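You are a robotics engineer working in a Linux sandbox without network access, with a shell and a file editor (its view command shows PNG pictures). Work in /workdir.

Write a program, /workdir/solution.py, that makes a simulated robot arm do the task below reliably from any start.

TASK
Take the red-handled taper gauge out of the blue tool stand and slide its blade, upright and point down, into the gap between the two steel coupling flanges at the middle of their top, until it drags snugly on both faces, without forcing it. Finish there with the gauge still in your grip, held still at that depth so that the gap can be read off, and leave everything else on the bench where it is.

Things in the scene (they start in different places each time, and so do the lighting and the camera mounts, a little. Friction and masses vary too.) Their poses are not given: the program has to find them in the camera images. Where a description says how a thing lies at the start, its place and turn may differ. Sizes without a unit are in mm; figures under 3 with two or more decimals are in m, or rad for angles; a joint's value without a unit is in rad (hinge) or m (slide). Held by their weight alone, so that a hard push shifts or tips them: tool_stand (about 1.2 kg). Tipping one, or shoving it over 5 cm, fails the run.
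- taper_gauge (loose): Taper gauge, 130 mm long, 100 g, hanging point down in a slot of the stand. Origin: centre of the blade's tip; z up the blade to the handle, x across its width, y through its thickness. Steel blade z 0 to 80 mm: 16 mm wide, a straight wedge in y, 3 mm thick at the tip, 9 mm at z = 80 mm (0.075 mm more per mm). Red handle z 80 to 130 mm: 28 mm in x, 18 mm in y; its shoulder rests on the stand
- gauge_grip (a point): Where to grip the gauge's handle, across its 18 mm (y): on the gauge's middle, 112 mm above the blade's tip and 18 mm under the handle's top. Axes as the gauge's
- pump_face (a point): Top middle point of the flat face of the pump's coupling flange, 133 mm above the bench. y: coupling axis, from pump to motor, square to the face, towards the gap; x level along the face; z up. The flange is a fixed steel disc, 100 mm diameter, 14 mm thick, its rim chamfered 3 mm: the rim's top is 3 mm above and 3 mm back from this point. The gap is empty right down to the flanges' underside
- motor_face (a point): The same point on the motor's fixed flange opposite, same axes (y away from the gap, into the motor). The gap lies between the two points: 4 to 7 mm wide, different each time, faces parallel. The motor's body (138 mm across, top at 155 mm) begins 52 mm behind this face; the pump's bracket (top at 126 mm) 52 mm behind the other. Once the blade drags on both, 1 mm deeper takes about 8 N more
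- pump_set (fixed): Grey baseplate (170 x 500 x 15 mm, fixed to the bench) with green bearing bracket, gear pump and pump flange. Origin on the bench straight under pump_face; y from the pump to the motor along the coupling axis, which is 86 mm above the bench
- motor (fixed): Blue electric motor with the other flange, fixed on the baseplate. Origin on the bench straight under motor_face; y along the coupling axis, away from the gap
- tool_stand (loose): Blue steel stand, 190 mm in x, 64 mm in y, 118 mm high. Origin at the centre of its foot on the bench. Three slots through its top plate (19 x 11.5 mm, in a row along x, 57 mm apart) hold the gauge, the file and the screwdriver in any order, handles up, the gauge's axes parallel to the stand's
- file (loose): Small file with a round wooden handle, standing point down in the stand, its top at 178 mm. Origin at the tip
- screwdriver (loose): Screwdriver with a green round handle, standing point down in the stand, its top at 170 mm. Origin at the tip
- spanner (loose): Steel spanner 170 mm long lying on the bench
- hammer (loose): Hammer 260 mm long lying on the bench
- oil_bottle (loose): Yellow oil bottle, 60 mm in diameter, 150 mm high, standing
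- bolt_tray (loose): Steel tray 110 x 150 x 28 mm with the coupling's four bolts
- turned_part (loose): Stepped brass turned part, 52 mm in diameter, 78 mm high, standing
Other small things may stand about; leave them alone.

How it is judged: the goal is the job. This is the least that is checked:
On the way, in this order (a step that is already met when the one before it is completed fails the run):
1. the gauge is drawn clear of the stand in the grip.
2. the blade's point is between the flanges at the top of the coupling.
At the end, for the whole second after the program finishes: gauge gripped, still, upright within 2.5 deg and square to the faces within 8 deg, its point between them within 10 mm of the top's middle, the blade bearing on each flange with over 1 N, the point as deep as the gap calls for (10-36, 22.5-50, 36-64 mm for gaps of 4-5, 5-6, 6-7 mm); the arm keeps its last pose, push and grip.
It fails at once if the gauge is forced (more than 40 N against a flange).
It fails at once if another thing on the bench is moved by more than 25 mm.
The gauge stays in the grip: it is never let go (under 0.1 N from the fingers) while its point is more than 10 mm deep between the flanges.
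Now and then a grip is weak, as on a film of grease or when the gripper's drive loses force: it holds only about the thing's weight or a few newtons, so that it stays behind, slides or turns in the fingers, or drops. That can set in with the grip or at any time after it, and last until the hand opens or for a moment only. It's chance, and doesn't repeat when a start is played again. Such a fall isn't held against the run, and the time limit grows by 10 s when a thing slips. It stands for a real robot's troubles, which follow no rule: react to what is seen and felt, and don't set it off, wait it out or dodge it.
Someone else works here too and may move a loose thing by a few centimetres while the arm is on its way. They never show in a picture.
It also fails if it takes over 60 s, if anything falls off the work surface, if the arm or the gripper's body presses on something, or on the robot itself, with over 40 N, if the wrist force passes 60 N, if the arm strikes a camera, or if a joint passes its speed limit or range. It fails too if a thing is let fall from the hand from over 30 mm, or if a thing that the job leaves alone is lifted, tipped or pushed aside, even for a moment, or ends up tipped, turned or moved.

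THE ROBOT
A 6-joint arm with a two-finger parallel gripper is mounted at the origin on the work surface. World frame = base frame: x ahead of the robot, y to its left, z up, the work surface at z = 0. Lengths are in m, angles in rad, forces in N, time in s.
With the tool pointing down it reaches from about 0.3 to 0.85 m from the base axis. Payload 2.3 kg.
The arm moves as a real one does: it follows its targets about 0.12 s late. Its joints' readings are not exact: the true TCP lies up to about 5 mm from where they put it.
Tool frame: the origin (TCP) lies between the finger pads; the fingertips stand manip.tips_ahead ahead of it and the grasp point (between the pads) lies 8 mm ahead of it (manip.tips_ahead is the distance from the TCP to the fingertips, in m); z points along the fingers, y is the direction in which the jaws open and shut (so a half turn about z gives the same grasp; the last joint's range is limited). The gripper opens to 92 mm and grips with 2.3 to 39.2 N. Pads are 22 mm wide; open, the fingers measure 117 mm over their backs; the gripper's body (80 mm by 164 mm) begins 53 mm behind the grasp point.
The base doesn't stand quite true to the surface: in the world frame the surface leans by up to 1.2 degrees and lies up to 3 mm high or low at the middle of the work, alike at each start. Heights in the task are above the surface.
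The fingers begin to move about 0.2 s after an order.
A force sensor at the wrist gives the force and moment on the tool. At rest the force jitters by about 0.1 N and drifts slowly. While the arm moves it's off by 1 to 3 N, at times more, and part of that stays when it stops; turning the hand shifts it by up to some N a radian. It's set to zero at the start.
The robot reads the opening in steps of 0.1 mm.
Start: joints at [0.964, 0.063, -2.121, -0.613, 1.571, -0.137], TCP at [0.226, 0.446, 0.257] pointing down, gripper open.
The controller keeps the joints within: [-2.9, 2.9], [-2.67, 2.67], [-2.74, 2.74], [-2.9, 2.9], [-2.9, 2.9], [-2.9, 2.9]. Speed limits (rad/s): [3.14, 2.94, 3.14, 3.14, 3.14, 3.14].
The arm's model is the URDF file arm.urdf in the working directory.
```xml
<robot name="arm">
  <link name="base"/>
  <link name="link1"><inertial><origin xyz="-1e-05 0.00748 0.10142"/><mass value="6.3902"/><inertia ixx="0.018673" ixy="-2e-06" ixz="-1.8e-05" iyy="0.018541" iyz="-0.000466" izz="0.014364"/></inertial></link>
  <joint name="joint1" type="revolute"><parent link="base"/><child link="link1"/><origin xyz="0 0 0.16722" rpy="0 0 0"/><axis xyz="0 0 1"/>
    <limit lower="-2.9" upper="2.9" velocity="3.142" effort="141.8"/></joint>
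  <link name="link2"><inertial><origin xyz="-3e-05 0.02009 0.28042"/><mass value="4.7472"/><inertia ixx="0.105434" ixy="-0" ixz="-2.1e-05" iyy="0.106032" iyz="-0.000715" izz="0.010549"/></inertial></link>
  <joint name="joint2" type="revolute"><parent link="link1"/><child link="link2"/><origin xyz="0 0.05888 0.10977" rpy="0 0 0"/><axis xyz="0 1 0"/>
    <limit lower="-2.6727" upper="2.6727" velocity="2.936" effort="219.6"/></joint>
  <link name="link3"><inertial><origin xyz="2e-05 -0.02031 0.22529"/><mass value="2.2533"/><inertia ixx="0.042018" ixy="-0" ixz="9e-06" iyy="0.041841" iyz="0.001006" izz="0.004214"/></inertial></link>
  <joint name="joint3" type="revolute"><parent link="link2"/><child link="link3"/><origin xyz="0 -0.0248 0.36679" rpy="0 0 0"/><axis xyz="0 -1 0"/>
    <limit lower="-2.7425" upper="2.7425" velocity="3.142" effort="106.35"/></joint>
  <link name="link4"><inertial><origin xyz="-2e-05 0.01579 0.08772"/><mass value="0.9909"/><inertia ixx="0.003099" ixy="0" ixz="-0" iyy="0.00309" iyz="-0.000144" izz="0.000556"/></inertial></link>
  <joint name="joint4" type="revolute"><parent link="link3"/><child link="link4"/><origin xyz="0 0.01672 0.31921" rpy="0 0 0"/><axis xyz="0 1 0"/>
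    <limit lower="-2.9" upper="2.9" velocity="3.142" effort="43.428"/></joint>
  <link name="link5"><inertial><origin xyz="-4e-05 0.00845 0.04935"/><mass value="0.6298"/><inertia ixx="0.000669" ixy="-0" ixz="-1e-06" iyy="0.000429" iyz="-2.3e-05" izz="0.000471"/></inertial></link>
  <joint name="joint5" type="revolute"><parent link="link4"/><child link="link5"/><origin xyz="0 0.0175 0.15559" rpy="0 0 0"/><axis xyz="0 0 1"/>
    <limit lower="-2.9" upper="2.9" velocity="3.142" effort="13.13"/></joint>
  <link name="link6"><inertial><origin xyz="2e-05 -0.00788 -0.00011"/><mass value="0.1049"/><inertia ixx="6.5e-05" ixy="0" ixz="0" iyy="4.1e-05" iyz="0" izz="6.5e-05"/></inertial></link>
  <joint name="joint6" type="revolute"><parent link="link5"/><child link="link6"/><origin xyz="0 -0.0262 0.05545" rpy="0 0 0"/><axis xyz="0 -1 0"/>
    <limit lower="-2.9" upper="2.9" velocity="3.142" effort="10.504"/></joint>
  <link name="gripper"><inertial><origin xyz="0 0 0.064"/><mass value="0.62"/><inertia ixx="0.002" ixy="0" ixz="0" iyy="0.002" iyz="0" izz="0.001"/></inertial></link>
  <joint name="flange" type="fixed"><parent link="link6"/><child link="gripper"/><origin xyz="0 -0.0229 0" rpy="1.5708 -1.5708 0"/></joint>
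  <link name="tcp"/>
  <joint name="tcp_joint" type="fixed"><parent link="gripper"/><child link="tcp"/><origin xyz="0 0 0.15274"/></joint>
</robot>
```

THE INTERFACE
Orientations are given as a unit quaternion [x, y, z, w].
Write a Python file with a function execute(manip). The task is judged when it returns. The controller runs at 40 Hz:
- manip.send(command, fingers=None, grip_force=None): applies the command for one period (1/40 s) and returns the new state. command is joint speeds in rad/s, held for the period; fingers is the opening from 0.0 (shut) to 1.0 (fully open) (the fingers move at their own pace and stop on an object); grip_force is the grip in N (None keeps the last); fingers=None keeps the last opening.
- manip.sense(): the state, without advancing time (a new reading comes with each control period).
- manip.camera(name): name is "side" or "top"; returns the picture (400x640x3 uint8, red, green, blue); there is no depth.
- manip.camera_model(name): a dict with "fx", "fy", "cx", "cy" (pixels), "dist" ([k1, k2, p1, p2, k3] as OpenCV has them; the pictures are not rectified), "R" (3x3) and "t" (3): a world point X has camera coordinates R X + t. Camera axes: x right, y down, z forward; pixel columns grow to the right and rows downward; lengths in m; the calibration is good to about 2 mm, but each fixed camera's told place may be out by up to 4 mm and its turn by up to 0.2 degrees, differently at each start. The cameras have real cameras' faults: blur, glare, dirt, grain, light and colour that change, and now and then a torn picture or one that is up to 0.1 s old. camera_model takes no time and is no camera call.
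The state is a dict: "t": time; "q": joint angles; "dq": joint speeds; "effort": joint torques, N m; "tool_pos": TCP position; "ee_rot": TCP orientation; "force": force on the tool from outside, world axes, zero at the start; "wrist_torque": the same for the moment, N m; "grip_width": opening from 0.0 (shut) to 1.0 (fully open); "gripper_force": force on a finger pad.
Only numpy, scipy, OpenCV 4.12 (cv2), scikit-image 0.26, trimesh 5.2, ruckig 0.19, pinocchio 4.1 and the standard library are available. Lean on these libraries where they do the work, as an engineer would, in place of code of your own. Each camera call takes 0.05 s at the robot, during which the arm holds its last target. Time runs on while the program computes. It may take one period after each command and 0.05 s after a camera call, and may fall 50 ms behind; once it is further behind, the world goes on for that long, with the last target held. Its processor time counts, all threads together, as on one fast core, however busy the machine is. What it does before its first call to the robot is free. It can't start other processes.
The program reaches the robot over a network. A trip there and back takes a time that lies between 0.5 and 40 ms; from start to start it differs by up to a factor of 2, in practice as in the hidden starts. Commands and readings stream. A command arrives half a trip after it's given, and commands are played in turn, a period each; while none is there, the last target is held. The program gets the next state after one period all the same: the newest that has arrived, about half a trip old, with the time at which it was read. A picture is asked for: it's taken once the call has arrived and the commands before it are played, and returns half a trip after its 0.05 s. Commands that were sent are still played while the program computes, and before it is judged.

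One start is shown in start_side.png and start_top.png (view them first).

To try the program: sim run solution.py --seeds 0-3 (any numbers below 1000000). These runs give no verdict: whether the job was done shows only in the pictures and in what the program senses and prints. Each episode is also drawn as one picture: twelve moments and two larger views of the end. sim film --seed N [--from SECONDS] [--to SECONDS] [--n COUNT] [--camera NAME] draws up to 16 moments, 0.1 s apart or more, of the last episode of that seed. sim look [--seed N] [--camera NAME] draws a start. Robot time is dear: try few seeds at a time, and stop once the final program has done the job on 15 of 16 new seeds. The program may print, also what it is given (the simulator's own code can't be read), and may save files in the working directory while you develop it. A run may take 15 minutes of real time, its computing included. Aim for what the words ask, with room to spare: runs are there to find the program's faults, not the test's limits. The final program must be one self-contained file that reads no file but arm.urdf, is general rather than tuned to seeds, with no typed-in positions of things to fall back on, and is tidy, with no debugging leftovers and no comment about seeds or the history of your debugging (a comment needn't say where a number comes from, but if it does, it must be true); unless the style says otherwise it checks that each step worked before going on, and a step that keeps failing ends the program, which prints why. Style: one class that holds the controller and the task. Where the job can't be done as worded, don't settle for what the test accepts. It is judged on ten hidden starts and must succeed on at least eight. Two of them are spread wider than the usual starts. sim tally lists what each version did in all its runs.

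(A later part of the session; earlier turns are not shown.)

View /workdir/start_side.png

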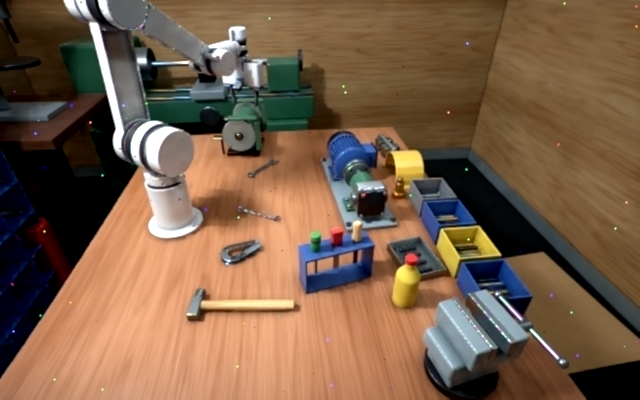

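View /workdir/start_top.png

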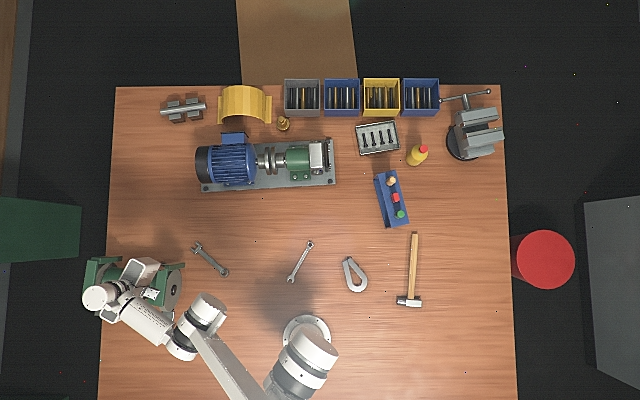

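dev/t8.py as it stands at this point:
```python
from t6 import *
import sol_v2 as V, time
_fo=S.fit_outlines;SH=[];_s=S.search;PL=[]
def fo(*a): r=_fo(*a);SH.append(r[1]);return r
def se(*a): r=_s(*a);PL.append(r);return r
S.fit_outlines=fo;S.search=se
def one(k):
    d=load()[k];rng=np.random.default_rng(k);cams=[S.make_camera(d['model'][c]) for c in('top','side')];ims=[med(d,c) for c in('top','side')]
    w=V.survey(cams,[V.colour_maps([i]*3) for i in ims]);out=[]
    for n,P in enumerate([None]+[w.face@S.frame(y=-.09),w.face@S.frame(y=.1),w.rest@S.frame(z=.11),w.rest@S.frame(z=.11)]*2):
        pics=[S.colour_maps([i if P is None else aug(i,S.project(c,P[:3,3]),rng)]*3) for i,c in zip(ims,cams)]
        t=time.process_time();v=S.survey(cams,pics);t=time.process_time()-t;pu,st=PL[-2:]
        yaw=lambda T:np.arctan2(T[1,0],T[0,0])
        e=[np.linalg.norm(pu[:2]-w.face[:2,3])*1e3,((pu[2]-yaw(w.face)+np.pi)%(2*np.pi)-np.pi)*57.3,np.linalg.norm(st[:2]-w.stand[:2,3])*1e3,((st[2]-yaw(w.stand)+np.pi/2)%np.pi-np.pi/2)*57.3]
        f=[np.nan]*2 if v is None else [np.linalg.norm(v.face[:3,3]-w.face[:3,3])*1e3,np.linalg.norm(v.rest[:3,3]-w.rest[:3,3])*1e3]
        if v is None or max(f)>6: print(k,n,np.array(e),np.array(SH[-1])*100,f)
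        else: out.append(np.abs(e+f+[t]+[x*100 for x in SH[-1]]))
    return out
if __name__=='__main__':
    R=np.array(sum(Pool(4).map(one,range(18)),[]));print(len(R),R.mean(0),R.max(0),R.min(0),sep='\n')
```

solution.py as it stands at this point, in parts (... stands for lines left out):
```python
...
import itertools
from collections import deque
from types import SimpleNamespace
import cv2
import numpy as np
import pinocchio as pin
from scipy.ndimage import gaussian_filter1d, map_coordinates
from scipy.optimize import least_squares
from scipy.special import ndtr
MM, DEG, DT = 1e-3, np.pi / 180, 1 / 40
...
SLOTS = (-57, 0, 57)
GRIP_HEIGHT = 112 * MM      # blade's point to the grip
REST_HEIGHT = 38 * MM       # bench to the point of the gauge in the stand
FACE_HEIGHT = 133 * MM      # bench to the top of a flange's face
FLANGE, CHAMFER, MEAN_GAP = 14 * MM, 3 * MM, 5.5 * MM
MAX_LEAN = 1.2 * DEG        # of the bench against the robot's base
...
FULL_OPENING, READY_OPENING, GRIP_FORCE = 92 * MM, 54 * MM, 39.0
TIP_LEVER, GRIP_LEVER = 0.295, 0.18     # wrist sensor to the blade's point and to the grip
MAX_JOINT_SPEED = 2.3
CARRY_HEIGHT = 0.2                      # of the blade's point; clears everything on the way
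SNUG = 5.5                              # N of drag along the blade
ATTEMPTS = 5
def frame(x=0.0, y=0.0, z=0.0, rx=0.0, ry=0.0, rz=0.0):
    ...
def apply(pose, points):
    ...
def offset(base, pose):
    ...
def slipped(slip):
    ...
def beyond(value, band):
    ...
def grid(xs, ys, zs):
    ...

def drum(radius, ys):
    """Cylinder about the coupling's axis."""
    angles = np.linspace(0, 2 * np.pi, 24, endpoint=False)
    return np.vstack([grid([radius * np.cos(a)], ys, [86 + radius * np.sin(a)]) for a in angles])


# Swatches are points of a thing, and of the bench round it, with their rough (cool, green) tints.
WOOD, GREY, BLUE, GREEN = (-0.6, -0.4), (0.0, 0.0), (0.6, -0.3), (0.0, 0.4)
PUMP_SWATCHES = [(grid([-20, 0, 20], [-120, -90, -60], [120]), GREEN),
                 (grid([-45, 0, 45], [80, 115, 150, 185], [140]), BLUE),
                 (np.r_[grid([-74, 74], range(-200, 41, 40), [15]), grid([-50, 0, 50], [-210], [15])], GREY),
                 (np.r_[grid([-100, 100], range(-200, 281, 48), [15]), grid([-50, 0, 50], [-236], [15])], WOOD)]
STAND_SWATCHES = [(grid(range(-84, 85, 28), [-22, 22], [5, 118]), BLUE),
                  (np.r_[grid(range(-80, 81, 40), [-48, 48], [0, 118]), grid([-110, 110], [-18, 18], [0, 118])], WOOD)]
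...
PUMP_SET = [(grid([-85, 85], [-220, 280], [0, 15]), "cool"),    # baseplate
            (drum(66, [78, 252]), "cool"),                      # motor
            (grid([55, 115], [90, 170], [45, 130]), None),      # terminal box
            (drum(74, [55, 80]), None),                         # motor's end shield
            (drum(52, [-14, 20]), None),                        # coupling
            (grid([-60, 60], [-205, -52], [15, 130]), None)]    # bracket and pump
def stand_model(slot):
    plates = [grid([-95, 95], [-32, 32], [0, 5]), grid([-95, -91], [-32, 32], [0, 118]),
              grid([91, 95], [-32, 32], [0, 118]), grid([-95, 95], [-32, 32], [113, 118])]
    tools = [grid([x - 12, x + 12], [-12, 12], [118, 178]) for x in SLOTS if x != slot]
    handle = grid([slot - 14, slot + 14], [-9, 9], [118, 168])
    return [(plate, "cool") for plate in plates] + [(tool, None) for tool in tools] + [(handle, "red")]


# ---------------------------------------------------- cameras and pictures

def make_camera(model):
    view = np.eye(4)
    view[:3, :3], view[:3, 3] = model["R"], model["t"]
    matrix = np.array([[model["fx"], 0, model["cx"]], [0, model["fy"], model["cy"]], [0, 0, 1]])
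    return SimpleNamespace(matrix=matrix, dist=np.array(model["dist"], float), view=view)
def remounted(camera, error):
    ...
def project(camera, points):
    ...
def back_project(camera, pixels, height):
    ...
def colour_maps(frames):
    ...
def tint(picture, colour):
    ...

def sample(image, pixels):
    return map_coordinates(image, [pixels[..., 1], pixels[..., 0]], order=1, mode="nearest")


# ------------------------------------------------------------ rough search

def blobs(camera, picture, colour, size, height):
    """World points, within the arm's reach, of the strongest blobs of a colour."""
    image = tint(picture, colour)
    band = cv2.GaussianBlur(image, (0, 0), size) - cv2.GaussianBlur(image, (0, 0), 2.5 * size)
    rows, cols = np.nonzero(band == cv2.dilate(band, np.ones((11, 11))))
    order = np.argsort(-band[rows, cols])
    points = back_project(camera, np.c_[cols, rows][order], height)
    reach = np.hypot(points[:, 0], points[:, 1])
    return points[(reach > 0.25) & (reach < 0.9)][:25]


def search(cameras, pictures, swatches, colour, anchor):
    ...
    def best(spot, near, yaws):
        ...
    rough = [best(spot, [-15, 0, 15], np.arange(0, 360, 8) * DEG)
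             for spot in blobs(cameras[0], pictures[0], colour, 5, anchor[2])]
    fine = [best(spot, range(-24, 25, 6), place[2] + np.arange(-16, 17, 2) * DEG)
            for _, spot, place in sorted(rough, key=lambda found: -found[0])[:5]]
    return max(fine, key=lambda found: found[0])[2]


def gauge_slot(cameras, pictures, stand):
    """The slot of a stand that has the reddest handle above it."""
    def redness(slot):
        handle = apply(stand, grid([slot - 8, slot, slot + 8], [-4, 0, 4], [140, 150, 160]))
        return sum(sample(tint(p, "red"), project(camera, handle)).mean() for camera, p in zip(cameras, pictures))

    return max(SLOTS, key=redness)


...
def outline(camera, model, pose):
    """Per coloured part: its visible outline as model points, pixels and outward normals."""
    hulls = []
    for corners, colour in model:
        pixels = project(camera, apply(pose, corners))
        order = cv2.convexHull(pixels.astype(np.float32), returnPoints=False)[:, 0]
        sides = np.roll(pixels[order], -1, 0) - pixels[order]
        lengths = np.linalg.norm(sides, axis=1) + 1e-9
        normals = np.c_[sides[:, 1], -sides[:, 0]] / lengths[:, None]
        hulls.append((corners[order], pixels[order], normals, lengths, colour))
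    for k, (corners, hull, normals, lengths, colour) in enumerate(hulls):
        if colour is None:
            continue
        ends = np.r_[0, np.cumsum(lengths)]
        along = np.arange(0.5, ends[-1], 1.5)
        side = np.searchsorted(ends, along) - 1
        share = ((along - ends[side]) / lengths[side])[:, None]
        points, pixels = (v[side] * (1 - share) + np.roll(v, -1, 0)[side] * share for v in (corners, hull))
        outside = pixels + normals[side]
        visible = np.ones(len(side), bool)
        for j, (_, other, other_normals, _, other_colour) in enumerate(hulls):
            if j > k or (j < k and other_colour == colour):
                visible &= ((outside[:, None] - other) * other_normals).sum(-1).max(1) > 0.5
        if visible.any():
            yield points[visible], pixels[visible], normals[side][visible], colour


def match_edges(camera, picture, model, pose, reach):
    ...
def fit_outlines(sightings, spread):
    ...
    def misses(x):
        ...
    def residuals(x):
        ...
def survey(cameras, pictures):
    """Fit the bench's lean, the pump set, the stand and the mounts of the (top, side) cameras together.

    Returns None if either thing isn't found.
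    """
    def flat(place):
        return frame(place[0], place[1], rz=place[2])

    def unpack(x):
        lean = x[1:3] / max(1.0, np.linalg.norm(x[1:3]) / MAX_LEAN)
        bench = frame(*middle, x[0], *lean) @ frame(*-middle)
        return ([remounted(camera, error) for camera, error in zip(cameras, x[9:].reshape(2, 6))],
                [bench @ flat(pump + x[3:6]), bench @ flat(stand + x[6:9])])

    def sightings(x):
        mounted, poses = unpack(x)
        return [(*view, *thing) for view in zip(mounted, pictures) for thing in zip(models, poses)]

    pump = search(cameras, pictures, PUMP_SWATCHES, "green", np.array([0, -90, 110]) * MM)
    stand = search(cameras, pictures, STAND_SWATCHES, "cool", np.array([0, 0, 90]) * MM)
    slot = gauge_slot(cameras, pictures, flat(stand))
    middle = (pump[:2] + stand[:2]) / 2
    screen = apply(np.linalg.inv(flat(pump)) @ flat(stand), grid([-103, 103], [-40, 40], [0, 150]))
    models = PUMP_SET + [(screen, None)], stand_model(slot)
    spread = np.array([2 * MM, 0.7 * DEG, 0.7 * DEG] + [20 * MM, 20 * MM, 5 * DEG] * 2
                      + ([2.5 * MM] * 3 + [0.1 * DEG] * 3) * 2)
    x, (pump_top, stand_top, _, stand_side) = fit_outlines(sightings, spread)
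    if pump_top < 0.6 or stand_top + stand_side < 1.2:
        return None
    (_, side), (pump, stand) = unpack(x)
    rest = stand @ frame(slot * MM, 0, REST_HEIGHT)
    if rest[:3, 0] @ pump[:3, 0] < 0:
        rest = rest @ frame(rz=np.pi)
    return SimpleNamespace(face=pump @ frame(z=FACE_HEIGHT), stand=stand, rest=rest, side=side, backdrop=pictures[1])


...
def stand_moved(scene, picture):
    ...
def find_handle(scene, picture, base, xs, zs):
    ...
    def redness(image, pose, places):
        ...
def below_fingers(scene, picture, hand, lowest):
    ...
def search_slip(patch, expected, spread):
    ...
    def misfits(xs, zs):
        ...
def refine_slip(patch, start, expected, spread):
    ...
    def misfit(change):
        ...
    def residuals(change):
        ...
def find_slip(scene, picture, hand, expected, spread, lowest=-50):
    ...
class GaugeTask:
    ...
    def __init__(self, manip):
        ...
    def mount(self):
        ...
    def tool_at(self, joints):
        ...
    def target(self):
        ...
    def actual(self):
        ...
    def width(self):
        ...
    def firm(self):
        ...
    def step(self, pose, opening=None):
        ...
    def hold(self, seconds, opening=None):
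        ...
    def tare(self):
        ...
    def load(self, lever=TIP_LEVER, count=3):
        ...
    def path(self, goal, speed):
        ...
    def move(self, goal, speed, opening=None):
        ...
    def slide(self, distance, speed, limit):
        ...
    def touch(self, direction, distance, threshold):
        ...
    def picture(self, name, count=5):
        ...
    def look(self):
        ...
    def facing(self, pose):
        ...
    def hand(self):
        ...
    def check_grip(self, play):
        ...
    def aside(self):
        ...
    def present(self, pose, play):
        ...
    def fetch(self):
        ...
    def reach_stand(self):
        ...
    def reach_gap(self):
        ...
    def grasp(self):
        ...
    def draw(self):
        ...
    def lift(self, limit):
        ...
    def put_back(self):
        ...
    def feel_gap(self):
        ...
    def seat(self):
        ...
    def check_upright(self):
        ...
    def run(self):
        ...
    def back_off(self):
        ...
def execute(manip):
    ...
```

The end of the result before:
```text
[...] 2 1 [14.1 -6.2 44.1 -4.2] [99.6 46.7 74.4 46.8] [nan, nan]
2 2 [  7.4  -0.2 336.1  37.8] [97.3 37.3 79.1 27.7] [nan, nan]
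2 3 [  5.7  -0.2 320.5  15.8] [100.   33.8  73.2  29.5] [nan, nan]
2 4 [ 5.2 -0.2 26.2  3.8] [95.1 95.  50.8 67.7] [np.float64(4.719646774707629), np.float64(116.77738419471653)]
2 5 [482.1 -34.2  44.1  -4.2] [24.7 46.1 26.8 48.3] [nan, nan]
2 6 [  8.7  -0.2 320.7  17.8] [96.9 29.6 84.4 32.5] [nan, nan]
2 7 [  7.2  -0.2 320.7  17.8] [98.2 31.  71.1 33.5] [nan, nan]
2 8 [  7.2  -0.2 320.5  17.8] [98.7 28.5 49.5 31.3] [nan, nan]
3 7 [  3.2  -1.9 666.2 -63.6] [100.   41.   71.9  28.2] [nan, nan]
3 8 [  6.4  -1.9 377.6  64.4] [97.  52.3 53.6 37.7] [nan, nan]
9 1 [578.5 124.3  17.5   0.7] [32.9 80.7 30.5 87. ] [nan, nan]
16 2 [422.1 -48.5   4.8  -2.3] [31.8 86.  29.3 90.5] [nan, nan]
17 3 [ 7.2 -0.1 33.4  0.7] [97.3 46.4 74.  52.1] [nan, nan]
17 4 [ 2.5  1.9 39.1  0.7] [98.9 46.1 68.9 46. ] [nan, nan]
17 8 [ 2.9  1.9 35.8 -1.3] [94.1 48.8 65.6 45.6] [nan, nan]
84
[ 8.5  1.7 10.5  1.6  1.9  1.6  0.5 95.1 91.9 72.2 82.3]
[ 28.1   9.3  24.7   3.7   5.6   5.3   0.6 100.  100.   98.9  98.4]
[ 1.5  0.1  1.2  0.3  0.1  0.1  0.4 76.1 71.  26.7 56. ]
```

```bash
cd /workdir; python - <<'E'
s=open('solution.py').read()
def rep(a,b):
    global s
    assert s.count(a)==1,a
    s=s.replace(a,b)
a=s.index("# Swatches are points");b=s.index("# ---------------------------------------------------- cameras")
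s=s[:a]+'''# A model is a list of convex parts (corners, paint, edge); a part hides those before it.
# A paint is a rough (cool, green) tint; edge names the colour map that shows the part's outline.
WOOD, GREY, BLUE, GREEN = (-0.6, -0.4), (0.0, 0.0), (0.6, -0.4), (0.0, 0.4)
PUMP_SET = [(grid([-85, 85], [-220, 280], [0, 15]), GREY, "cool"),      # baseplate
            (drum(66, [78, 252]), GREY, "cool"),                        # motor with its fan cowl
            (grid([55, 115], [90, 170], [45, 130]), BLUE, None),        # terminal box
            (drum(66, [55, 212]), BLUE, None),                          # motor's body
            (drum(52, [-14, 20]), GREY, None),                          # coupling
            (grid([-60, 60], [-130, -58], [15, 25]), GREEN, None),      # bracket's foot
            (drum(40, [-130, -52]), GREEN, None),                       # bracket
            (grid([-50, 50], [-200, -130], [35, 132]), GREY, None)]     # gear pump
STAND = [(grid([-95, 95], [-32, 32], [0, 5]), BLUE, "cool"),
         (grid([-95, -91], [-32, 32], [0, 118]), BLUE, "cool"),
         (grid([91, 95], [-32, 32], [0, 118]), BLUE, "cool"),
         (grid([-95, 95], [-32, 32], [113, 118]), BLUE, "cool")]


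def handles(gauge_slot=None):
    """The parts that stand on the stand."""
    return [(grid([x - 14, x + 14], [-9, 9], [118, 168]), WOOD, "red") if x == gauge_slot
            else (grid([x - 11, x + 11], [-11, 11], [118, 175]), WOOD, None) for x in SLOTS]


'''+s[b:]
a=s.index("def blobs(");b=s.index("def gauge_slot")
s=s[:a]+'''def blobs(camera, picture, size, height):
    """World points, within the arm's reach, of the strongest cool-coloured blobs."""
    image = tint(picture, "cool")
    band = cv2.GaussianBlur(image, (0, 0), size) - cv2.GaussianBlur(image, (0, 0), 2.5 * size)
    rows, cols = np.nonzero(band == cv2.dilate(band, np.ones((15, 15))))
    order = np.argsort(-band[rows, cols])
    points = back_project(camera, np.c_[cols, rows][order], height)
    reach = np.hypot(points[:, 0], points[:, 1])
    return points[(reach > 0.25) & (reach < 0.9)][:20]


def search(camera, picture, model, anchor, size, yaws):
    """Place [x, y, yaw] at which a painted model, its anchor near a blob, best matches the top picture.

    Normalised correlation is blind to the loss of contrast from haze or glare.
    """
    def match(spot, yaw):
        pose = frame(*spot, rz=yaw) @ frame(*-anchor)
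        pixels = project(camera, apply(pose, corners)) / 2 - 0.25 + margin
        low, high = pixels.min(0).astype(int) - 2, pixels.max(0).astype(int) + 4
        template = np.full((*(high - low)[::-1], 2), WOOD, np.float32)
        for part, (_, paint, _) in zip(np.split(pixels - low, ends), model):
            cv2.fillConvexPoly(template, cv2.convexHull(np.int32(part * 16)), paint, shift=4)
        window = chroma[low[1] - reach:high[1] + reach, low[0] - reach:high[0] + reach]
        _, score, _, place = cv2.minMaxLoc(cv2.matchTemplate(window, template, cv2.TM_CCOEFF_NORMED))
        pixel = project(camera, spot) + 2 * (np.array(place) - reach)
        return score, back_project(camera, pixel, anchor[2])[0], yaw

    def best(trials):
        return max(trials, key=lambda trial: trial[0])

    reach, margin = 7, 100
    chroma = cv2.resize(np.dstack([tint(picture, "cool"), tint(picture, "green")]), None, fx=0.5, fy=0.5,
                        interpolation=cv2.INTER_AREA)
    chroma = np.pad(chroma, ((margin,), (margin,), (0,)))
    corners = np.vstack([part[0] for part in model])
    ends = np.cumsum([len(part[0]) for part in model])[:-1]
    rough = [best(match(spot, yaw) for yaw in yaws) for spot in blobs(camera, picture, size, anchor[2])]
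    _, spot, yaw = best(match(spot, yaw + turn * DEG) for _, spot, yaw in rough for turn in (-4, -2, 0, 2, 4))
    return np.r_[apply(frame(*spot, rz=yaw), -anchor)[:2], yaw]


'''+s[b:]
rep("for corners, colour in model:","for corners, _, colour in model:")
rep('''    pump = search(cameras, pictures, PUMP_SWATCHES, "green", np.array([0, -90, 110]) * MM)
    stand = search(cameras, pictures, STAND_SWATCHES, "cool", np.array([0, 0, 90]) * MM)
''','''    top = cameras[0], pictures[0]
    pump = search(*top, PUMP_SET, np.array([10, 135, 120]) * MM, 9, np.arange(0, 360, 10) * DEG)
    stand = search(*top, STAND + handles(), np.array([0, 0, 80]) * MM, 6, np.arange(0, 180, 10) * DEG)
''')
rep("PUMP_SET + [(screen, None)], stand_model(slot)","PUMP_SET + [(screen, BLUE, None)], STAND + handles(slot)")
s=s.replace("def handles(gauge_slot=None)","def handles(slot=None)").replace("if x == gauge_slot","if x == slot").replace('"""The parts that stand on the stand."""','"""The tools\' handles on the stand; `slot` holds the gauge."""')
open('solution.py','w').write(s)
E
cd dev; OMP_NUM_THREADS=1 python t8.py
```

```text
6 8 [  7.9  -0.2 568.8 -63.8] [99.1 34.7 81.8 31.6] [nan, nan]
13 7 [  3.3   1.  465.5 -38.4] [88.9 36.8 34.6 31.9] [nan, nan]
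2 7 [ 3.   1.8 14.  15.8] [97.8 92.2 57.  69.2] [np.float64(2.379217333456027), np.float64(114.94076141547917)]
159
[ 6.6  1.5  4.8  2.   1.5  1.4  1.4 95.5 93.1 73.4 81.9]
[ 15.7   3.9  11.5   6.7   4.4   4.1   1.5 100.  100.  100.   98.4]
[ 0.4  0.   0.9  0.2  0.   0.   1.2 77.1 71.  27.9 55.1]
```

```bash
cd /workdir; sed -i 's/if pump_top < 0.6 or/if pump_top < 0.7 or/' solution.py; cat > dev/t9.py <<'E'
import sys,os;sys.path.insert(0,'/workdir');os.chdir('/workdir')
import numpy as np, solution as S
from types import SimpleNamespace as NS
class M:
    def __init__(s): s.q=np.array([0.964,0.063,-2.121,-0.613,1.571,-0.137]);s.v=0;s.m=np.zeros(6)
    def sense(s): return dict(q=s.q,force=np.zeros(3),wrist_torque=np.zeros(3),grip_width=.2)
    def send(s,c,**k): s.q=s.q+c/40;s.v=max(s.v,np.abs(c).max());s.m=np.maximum(s.m,np.abs(s.q));return s.sense()
rng=np.random.default_rng(0);V=[];Q=[]
for i in range(120):
    m=M();t=S.GaugeTask(m);t.scene=NS(side=NS(view=np.linalg.inv(S.frame(.35,-1,.76))))
    a=rng.uniform([.27,-.52,-.7,.35,-.1,-.6],[.7,-.1,.7,.73,.33,.6]);rest=S.frame(a[0],a[1],.038,rz=a[2]);face=S.frame(a[3],a[4],.133,rz=a[5])
    try:
        o=S.frame(.05,-.42,.16,rz=a[2])
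        for p,v in[(rest@S.frame(z=.09),.33),(o,.33),(rest@S.frame(z=.09),.33),(rest,.07),(rest@S.frame(z=.162),.08),(t.facing(rest@S.frame(z=.162)),.22),(t.facing(face@S.frame(y=-.035,z=.045)),.22),(face@S.frame(z=-.06),.06)]: t.move(p,v)
    except RuntimeError as e: print(e,a.round(2),np.hypot(*a[:2]).round(2),m.q.round(2))
    V.append(m.v);Q.append(m.m)
print(np.max(V),np.max(Q,0))
E
python dev/t9.py; sed -n '/^class GaugeTask/,$p' solution.py
```

```text
2.3000000000000003 [1.6144956  1.09370191 2.70775854 1.09612831 1.571      2.31380117]
class GaugeTask:
    """Poses are the gauge's: origin at the blade's point, z up the blade, y through its thickness.

    A step that fails raises RuntimeError; run() backs off and tries again.
    """

    def __init__(self, manip):
        self.manip = manip
        self.arm = pin.buildModelFromUrdf("arm.urdf")
        self.data = self.arm.createData()
        self.tcp = self.arm.getFrameId("tcp")
        self.state = manip.sense()
        self.joints = np.array(self.state["q"])                 # the joints' targets
        self.grip = frame(z=GRIP_HEIGHT + 8 * MM, rx=np.pi)     # the TCP in the gauge's axes, as gripped
        self.slip = np.zeros(3)         # slip in the fingers that the poses allow for
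        self.sighted = np.zeros(3)      # slip as last seen, the camera's error included
        self.shift = np.zeros(3)        # from where the joints put a thing to where the cameras see it
        self.readings = deque(maxlen=12)
        self.zero = np.zeros(6)
        self.carrying = False
        self.scene = None
        self.gap = None                 # top middle of the gap, once felt

    # ---- controller

    def mount(self):
        return np.linalg.inv(slipped(self.slip)) @ self.grip

    def tool_at(self, joints):
        pin.framesForwardKinematics(self.arm, self.data, joints)
        return frame(*self.shift) @ self.data.oMf[self.tcp].homogeneous

    def target(self):
        return self.tool_at(self.joints) @ np.linalg.inv(self.mount())

    def actual(self):
        return self.tool_at(np.array(self.state["q"])) @ np.linalg.inv(self.mount())

    def width(self):
        return self.state["grip_width"] * FULL_OPENING

    def firm(self):
        return self.state["gripper_force"] > 0.92 * GRIP_FORCE

    def step(self, pose, opening=None):
        """Drive towards a pose for one period."""
        goal, joints = pose @ self.mount(), self.joints.copy()
        for _ in range(2):
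            jacobian = pin.computeFrameJacobian(self.arm, self.data, joints, self.tcp, pin.LOCAL)
            joints += np.linalg.solve(jacobian, offset(self.tool_at(joints), goal))
        if (np.abs(joints) > self.arm.upperPositionLimit - 0.02).any():
            raise RuntimeError("the pose is out of the arm's reach")
        speeds = (joints - self.joints) / DT
        speeds /= max(1.0, np.abs(speeds).max() / MAX_JOINT_SPEED)
        self.joints = self.joints + speeds * DT
        fingers = None if opening is None else opening / FULL_OPENING
        self.state = self.manip.send(speeds, fingers=fingers, grip_force=GRIP_FORCE)
        self.readings.append(np.r_[self.state["force"], self.state["wrist_torque"]])
        if self.carrying and self.width() < 14 * MM:
            self.carrying = False
            raise RuntimeError("the gauge slipped out of the fingers")

    def hold(self, seconds, opening=None):
        pose = self.target()
        for _ in range(round(seconds / DT)):
            self.step(pose, opening)

    def tare(self):
        self.hold(0.45)
        self.zero = np.mean(self.readings, 0)

    def load(self, lever=TIP_LEVER, count=3):
        """Force (x, y, z) and twist (about z) of a contact `lever` below the wrist sensor.

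        The sideways forces come from the moments, which stay clean while the arm moves.
        """
        wrench = np.mean(list(self.readings)[-count:], 0) - self.zero
        force, moment = wrench.reshape(2, 3) @ self.target()[:3, :3]
        return np.array([-moment[1] / lever, moment[0] / lever, force[2], moment[2]])

    def path(self, goal, speed):
        """Poses of a minimum-jerk move at a mean speed; a long move curves round the base."""
        start = self.target()
        way = offset(start, goal)
        count = round(max(0.4, np.linalg.norm(way[:3]) / speed, np.linalg.norm(way[3:]) / 0.6) / DT)
        radii = [np.linalg.norm(end[:2, 3]) for end in (start, goal)]
        for u in np.arange(1, count + 1) / count:
            share = u ** 3 * (10 - 15 * u + 6 * u * u)
            pose = start @ frame(*way * share)
            pose[:2, 3] *= np.interp(share, [0, 1], radii) / np.linalg.norm(pose[:2, 3])
            yield pose

    def move(self, goal, speed, opening=None):
        for pose in self.path(goal, speed):
            self.step(pose, opening)

    def slide(self, distance, speed, limit):
        """Move along the blade, yielding sideways. Returns False if more than `limit` N resisted."""
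        aside, sense = np.zeros(2), np.sign(distance)
        for pose in self.path(self.target() @ frame(z=distance), speed):
            load = self.load()
            if -sense * load[2] > limit:
                self.move(self.actual() @ frame(z=-sense * 3 * MM), speed)
                return False
            aside += np.clip(beyond(load[:2], 0.15) * 2 * MM, -5 * MM, 5 * MM) * DT
            self.step(pose @ frame(*aside))
        return True

    def touch(self, direction, distance, threshold):
        """Creep in a direction until `threshold` N resist. Returns the pose of the contact, or None."""
        self.tare()
        start, direction = self.target(), np.array(direction)
        for travel in np.arange(0, distance, 10 * MM * DT):
            self.step(start @ frame(*direction * travel))
            if -self.load()[:3] @ direction > threshold:
                contact = self.actual()
                self.step(start @ frame(*direction * (travel - 2 * MM)))
                return contact
        return None

    def picture(self, name, count=5):
        return colour_maps([self.manip.camera(name) for _ in range(count)])

    # ---- seeing

    def look(self):
        """Find the pump set and the stand."""
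        names = "top", "side"
        cameras = [make_camera(self.manip.camera_model(name)) for name in names]
        for _ in range(3):
            scene = survey(cameras, [self.picture(name) for name in names])
            if scene is not None:
                self.scene = scene
                return
        raise RuntimeError("the pump set, or the stand with the gauge in it, is not to be seen")

    def facing(self, pose):
        """A pose turned so that the blade shows its flat to the side camera."""
        eye = offset(pose, np.linalg.inv(self.scene.side.view))
        return pose @ frame(rz=np.arctan(-eye[0] / eye[1]))

    def hand(self):
        """Where the gauge would be had it not slipped."""
        return self.actual() @ np.linalg.inv(slipped(self.slip))

    def check_grip(self, play):
        """Look at the gauge in the fingers and allow for a slip. Returns whether there was one.

        `play` is how far its grip may lie to the side of where it was last seen.
        """
        self.hold(0.3)
        expected = np.r_[self.sighted[0], self.slip[1:]]
        seen = find_slip(self.scene, self.picture("side"), self.hand(), expected, np.array([play, 30 * MM, 21 * DEG]))
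        if seen is None:
            return False
        self.sighted = seen
        change = seen - self.slip
        turned, slid = abs(change[2]) > 2.2 * DEG, not -5 * MM < change[1] < 10 * MM
        self.slip = self.slip + [0, change[1] * slid, beyond(change[2], 0.7 * DEG) * turned]
        return turned or slid

    def aside(self):
        """How far the blade's point was last seen beside the place where the poses put it."""
        return slipped(self.sighted)[0, 3] - slipped(self.slip)[0, 3]

    def present(self, pose, play):
        """Show the gauge to the side camera at a pose; grip it afresh unless it sits well."""
        for _ in range(2):
            self.move(self.facing(pose), 0.22)
            slipping = self.check_grip(play)
            if self.slip[1] < -18 * MM or abs(self.slip[2]) > 15 * DEG:
                break
            if self.firm() and not slipping:
                return
        self.put_back()
        self.draw()
        raise RuntimeError("the gauge was loose in the fingers and has been gripped afresh")

    # ---- fetching the gauge

    def fetch(self):
        """Take the gauge from the stand, or from the gap if it was left there, and lift it clear."""
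        self.slip, self.sighted = np.zeros(3), np.zeros(3)
        if self.gap is not None and self.reach_gap():
            self.grasp()
            self.lift(25)
            return
        self.reach_stand()
        self.draw()
        self.present(self.target(), 12 * MM)

    def reach_stand(self):
        """Bring the open fingers round the handle, looking again if the stand has been moved."""
        for _ in range(3):
            above = self.scene.rest @ frame(z=90 * MM)
            self.move(above, 0.33, READY_OPENING)
            self.tare()
            picture = self.picture("side", 3)
            there = find_handle(self.scene, picture, self.scene.rest, [0], [0]) is not None
            if there and not stand_moved(self.scene, picture):
                if self.slide(-90 * MM, 0.07, 4) and not stand_moved(self.scene, self.picture("side", 3)):
                    return
                self.move(self.target() @ frame(z=90 * MM), 0.1)
            print("The stand or the gauge isn't where it was; looking again.")
            out_of_view = frame(0.05, -0.42, 0.16)
            out_of_view[:3, :3] = above[:3, :3]
            self.move(out_of_view, 0.33)
            self.hold(0.2)
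            self.look()
        raise RuntimeError("the fingers don't get round the handle")

    def reach_gap(self):
        """Bring the open fingers round the handle of a gauge standing in the gap. False if none does."""
        self.move(self.gap @ frame(z=70 * MM), 0.2, READY_OPENING)
        self.hold(0.2)
        pose = find_handle(self.scene, self.picture("side"), self.gap, range(-30, 31), range(-66, 1, 2))
        if pose is None:
            return False
        self.move(pose @ frame(z=50 * MM), 0.1)
        self.tare()
        return self.slide(-50 * MM, 0.05, 4)

    def grasp(self):
        """Close slowly, centring the hand on the handle as soon as one finger meets it."""
        seen_at = self.target()
        for _ in range(3):
            self.tare()
            pose, opening, centred = self.target(), 44 * MM, False
            while opening > 14 * MM and not self.firm():
                opening -= (18 if opening > 25 * MM else 7) * MM * DT
                self.step(pose, opening)
                push, room = self.load(GRIP_LEVER)[1], self.width() / 2 - 9 * MM
                if not centred and abs(push) > 0.12 and room > 0.5 * MM:
                    pose, centred = pose @ frame(y=np.copysign(room, push)), True
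                    opening = self.width()
                    self.move(pose, 0.02, opening)
                    self.hold(0.15)
            self.hold(0.3, opening=0)
            if abs(self.width() - 18 * MM) > 2 * MM:
                raise RuntimeError("the fingers haven't closed on the handle")
            if self.firm():
                self.shift = self.shift + seen_at[:3, 3] - self.target()[:3, 3]
                self.carrying = True
                return
            print("The grip is weak; opening and gripping again.")
            self.hold(0.4, READY_OPENING)
        raise RuntimeError("the fingers get no firm grip on the handle")

    def draw(self):
        """Grip the gauge in the stand and draw it out."""
        self.grasp()
        self.slide(3 * MM, 0.006, 6)        # the joints reverse unevenly, and the slot is narrow
        self.lift(6)

    def lift(self, limit):
        """Rise along the blade to the carrying height, pulling with at most `limit` N."""
        rise = CARRY_HEIGHT - self.target()[2, 3]
        if rise > 0 and not self.slide(rise, 0.08, limit):
            raise RuntimeError("the gauge is stuck")

    def put_back(self):
        """Return the gauge to its slot and open the fingers round it."""
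        rest = self.scene.rest
        if np.linalg.norm(offset(rest, self.target())[:2]) > 50 * MM:
            self.lift(6)
            self.move(self.facing(rest @ frame(z=CARRY_HEIGHT - REST_HEIGHT)), 0.25)
            self.check_grip(5 * MM)
        if stand_moved(self.scene, self.picture("side", 3)):
            raise RuntimeError("the stand has been moved, so the gauge can't go back in")
        for aside in np.array([0, -2, 2, -4, 4]) * MM - self.aside() / 2:
            self.move(rest @ frame(aside, 0, 90 * MM), 0.1)
            if self.touch([0, 0, -1], 17 * MM, 1.0) is None:
                break
            self.move(self.target() @ frame(z=8 * MM), 0.03)
        else:
            raise RuntimeError("the blade doesn't find the slot")
        self.slide(-70 * MM, 0.05, 3.5)
        if offset(rest, self.target())[2] > 20 * MM:
            raise RuntimeError("the blade jams in the slot")
        self.carrying = False
        self.hold(0.5, READY_OPENING)
        self.slip, self.sighted = np.zeros(3), np.zeros(3)
        self.move(rest, 0.04)

    # ---- gauging the gap

    def feel_gap(self):
        """Touch the pump's flange from behind and from above. Returns the top middle of the gap."""
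        self.present(self.scene.face @ frame(y=-35 * MM, z=45 * MM), 5 * MM)
        face = self.scene.face @ frame(x=-self.aside())
        self.move(face @ frame(y=-35 * MM, z=20 * MM), 0.06)
        self.tare()
        self.slide(-32 * MM, 0.035, 3)
        if offset(face, self.target())[2] > -4 * MM:
            raise RuntimeError("the blade doesn't get down behind the pump's flange")
        back = self.touch([0, 1, 0], 35 * MM, 0.15)
        if back is None:
            raise RuntimeError("the back of the pump's flange isn't felt")
        half_blade = 1.8 * MM
        face = face @ frame(y=offset(face, back)[1] + half_blade + FLANGE)
        self.move(self.target() @ frame(y=-2 * MM), 0.03)
        self.move(face @ frame(y=-FLANGE - 5 * MM, z=18 * MM), 0.05)
        self.move(face @ frame(y=-FLANGE / 2, z=18 * MM), 0.04)
        rim = self.touch([0, 0, -1], 28 * MM, 1.0)
        if rim is None:
            raise RuntimeError("the rim of the pump's flange isn't felt")
        face = face @ frame(z=offset(face, rim)[2] - CHAMFER)
        self.move(face @ frame(y=-FLANGE / 2, z=7 * MM), 0.03)
        return face @ frame(y=MEAN_GAP / 2)

    def seat(self):
        """Lower the blade into the gap, following the faces and squaring up to them, until it drags."""
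        self.move(self.gap @ frame(z=7 * MM), 0.03)
        self.tare()
        depth, aside, turn, pressed, calm = -7 * MM, 0.0, 0.0, 0.0, 0.0
        for _ in range(round(22 / DT)):
            _, side, push, twist = self.load(TIP_LEVER - depth)
            drag = push - 0.5 * abs(side)       # what rubbing on one face alone can't account for
            if drag > 1.4 and depth < 5 * MM:
                raise RuntimeError("the blade's point meets the flanges instead of the gap")
            if depth > 70 * MM:
                break
            # The force stays low over some mm only if the handle gives way in the fingers.
            giving = pressed > 7 * MM
            slack = 1.5 if calm else 1.0
            snug = drag > 1.2 if giving else push * slack > SNUG and drag > 2.5
            if snug and abs(side) < (0.4 * push if giving else 2 * slack) and abs(twist) < 0.02 * slack:
                calm += DT
                if calm > 0.8:
                    return push
                self.step(self.target())
                continue
            calm = 0.0
            speed = np.interp(drag, [0.6, 1.5, SNUG - 1, SNUG + 1.5], [9, 2, 1, 0]) * MM * (not (giving and snug))
            depth += speed * DT
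            pressed = pressed + speed * DT if drag > 1.2 else 0.0
            aside += beyond(side, 0.15) * 0.25 * MM * DT
            if drag > 0.8:
                turn = np.clip(turn + beyond(twist, 0.006) * 20 * DEG * DT, -4 * DEG, 4 * DEG)
            self.step(self.gap @ frame(0, aside + beyond(side, 0.15) * 0.1 * MM, -depth, rz=turn))
        raise RuntimeError("the blade doesn't come to drag evenly on both faces")

    def check_upright(self):
        """Make sure that the gauge hasn't turned in the fingers on its way in."""
        hand = self.hand()
        hidden = -offset(self.gap, hand)[2] / MM + 14
        if hidden > 72:
            return
        seen = find_slip(self.scene, self.picture("side"), hand, self.sighted,
                         np.array([1 * MM, 30 * MM, 12 * DEG]), hidden)
        if seen is not None and min(abs(seen[2] - self.sighted[2]), abs(seen[2] - self.slip[2])) > 3.5 * DEG:
            raise RuntimeError("the gauge has turned in the fingers")
        self.hold(0.1)

    def run(self):
        self.look()
        if self.scene.face[0, 0] < 0:
            self.grip = frame(rz=np.pi) @ self.grip     # the same grasp, with the last joint in range
        for _ in range(ATTEMPTS):
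            try:
                if not self.carrying:
                    self.fetch()
                self.gap = self.feel_gap()
                push = self.seat()
                self.check_upright()
            except RuntimeError as trouble:
                print(f"At {self.state['t']:.1f} s: {trouble}.")
                self.back_off()
            else:
                depth = -offset(self.gap, self.actual())[2] / MM
                print(f"The gauge drags with {push:.1f} N, the hand {depth:.0f} mm down from the gap's top.")
                return
        raise RuntimeError(f"{ATTEMPTS} attempts have failed")

    def back_off(self):
        """Rise clear of everything, with the gauge if it is still held."""
        try:
            self.hold(0.3, None if self.carrying else READY_OPENING)
            self.lift(25)
        except RuntimeError as trouble:
            print(f"While backing off: {trouble}.")


def execute(manip):
    cv2.setNumThreads(1)
    try:
        GaugeTask(manip).run()
    except RuntimeError as trouble:
        print(f"Giving up: {trouble}.")
```

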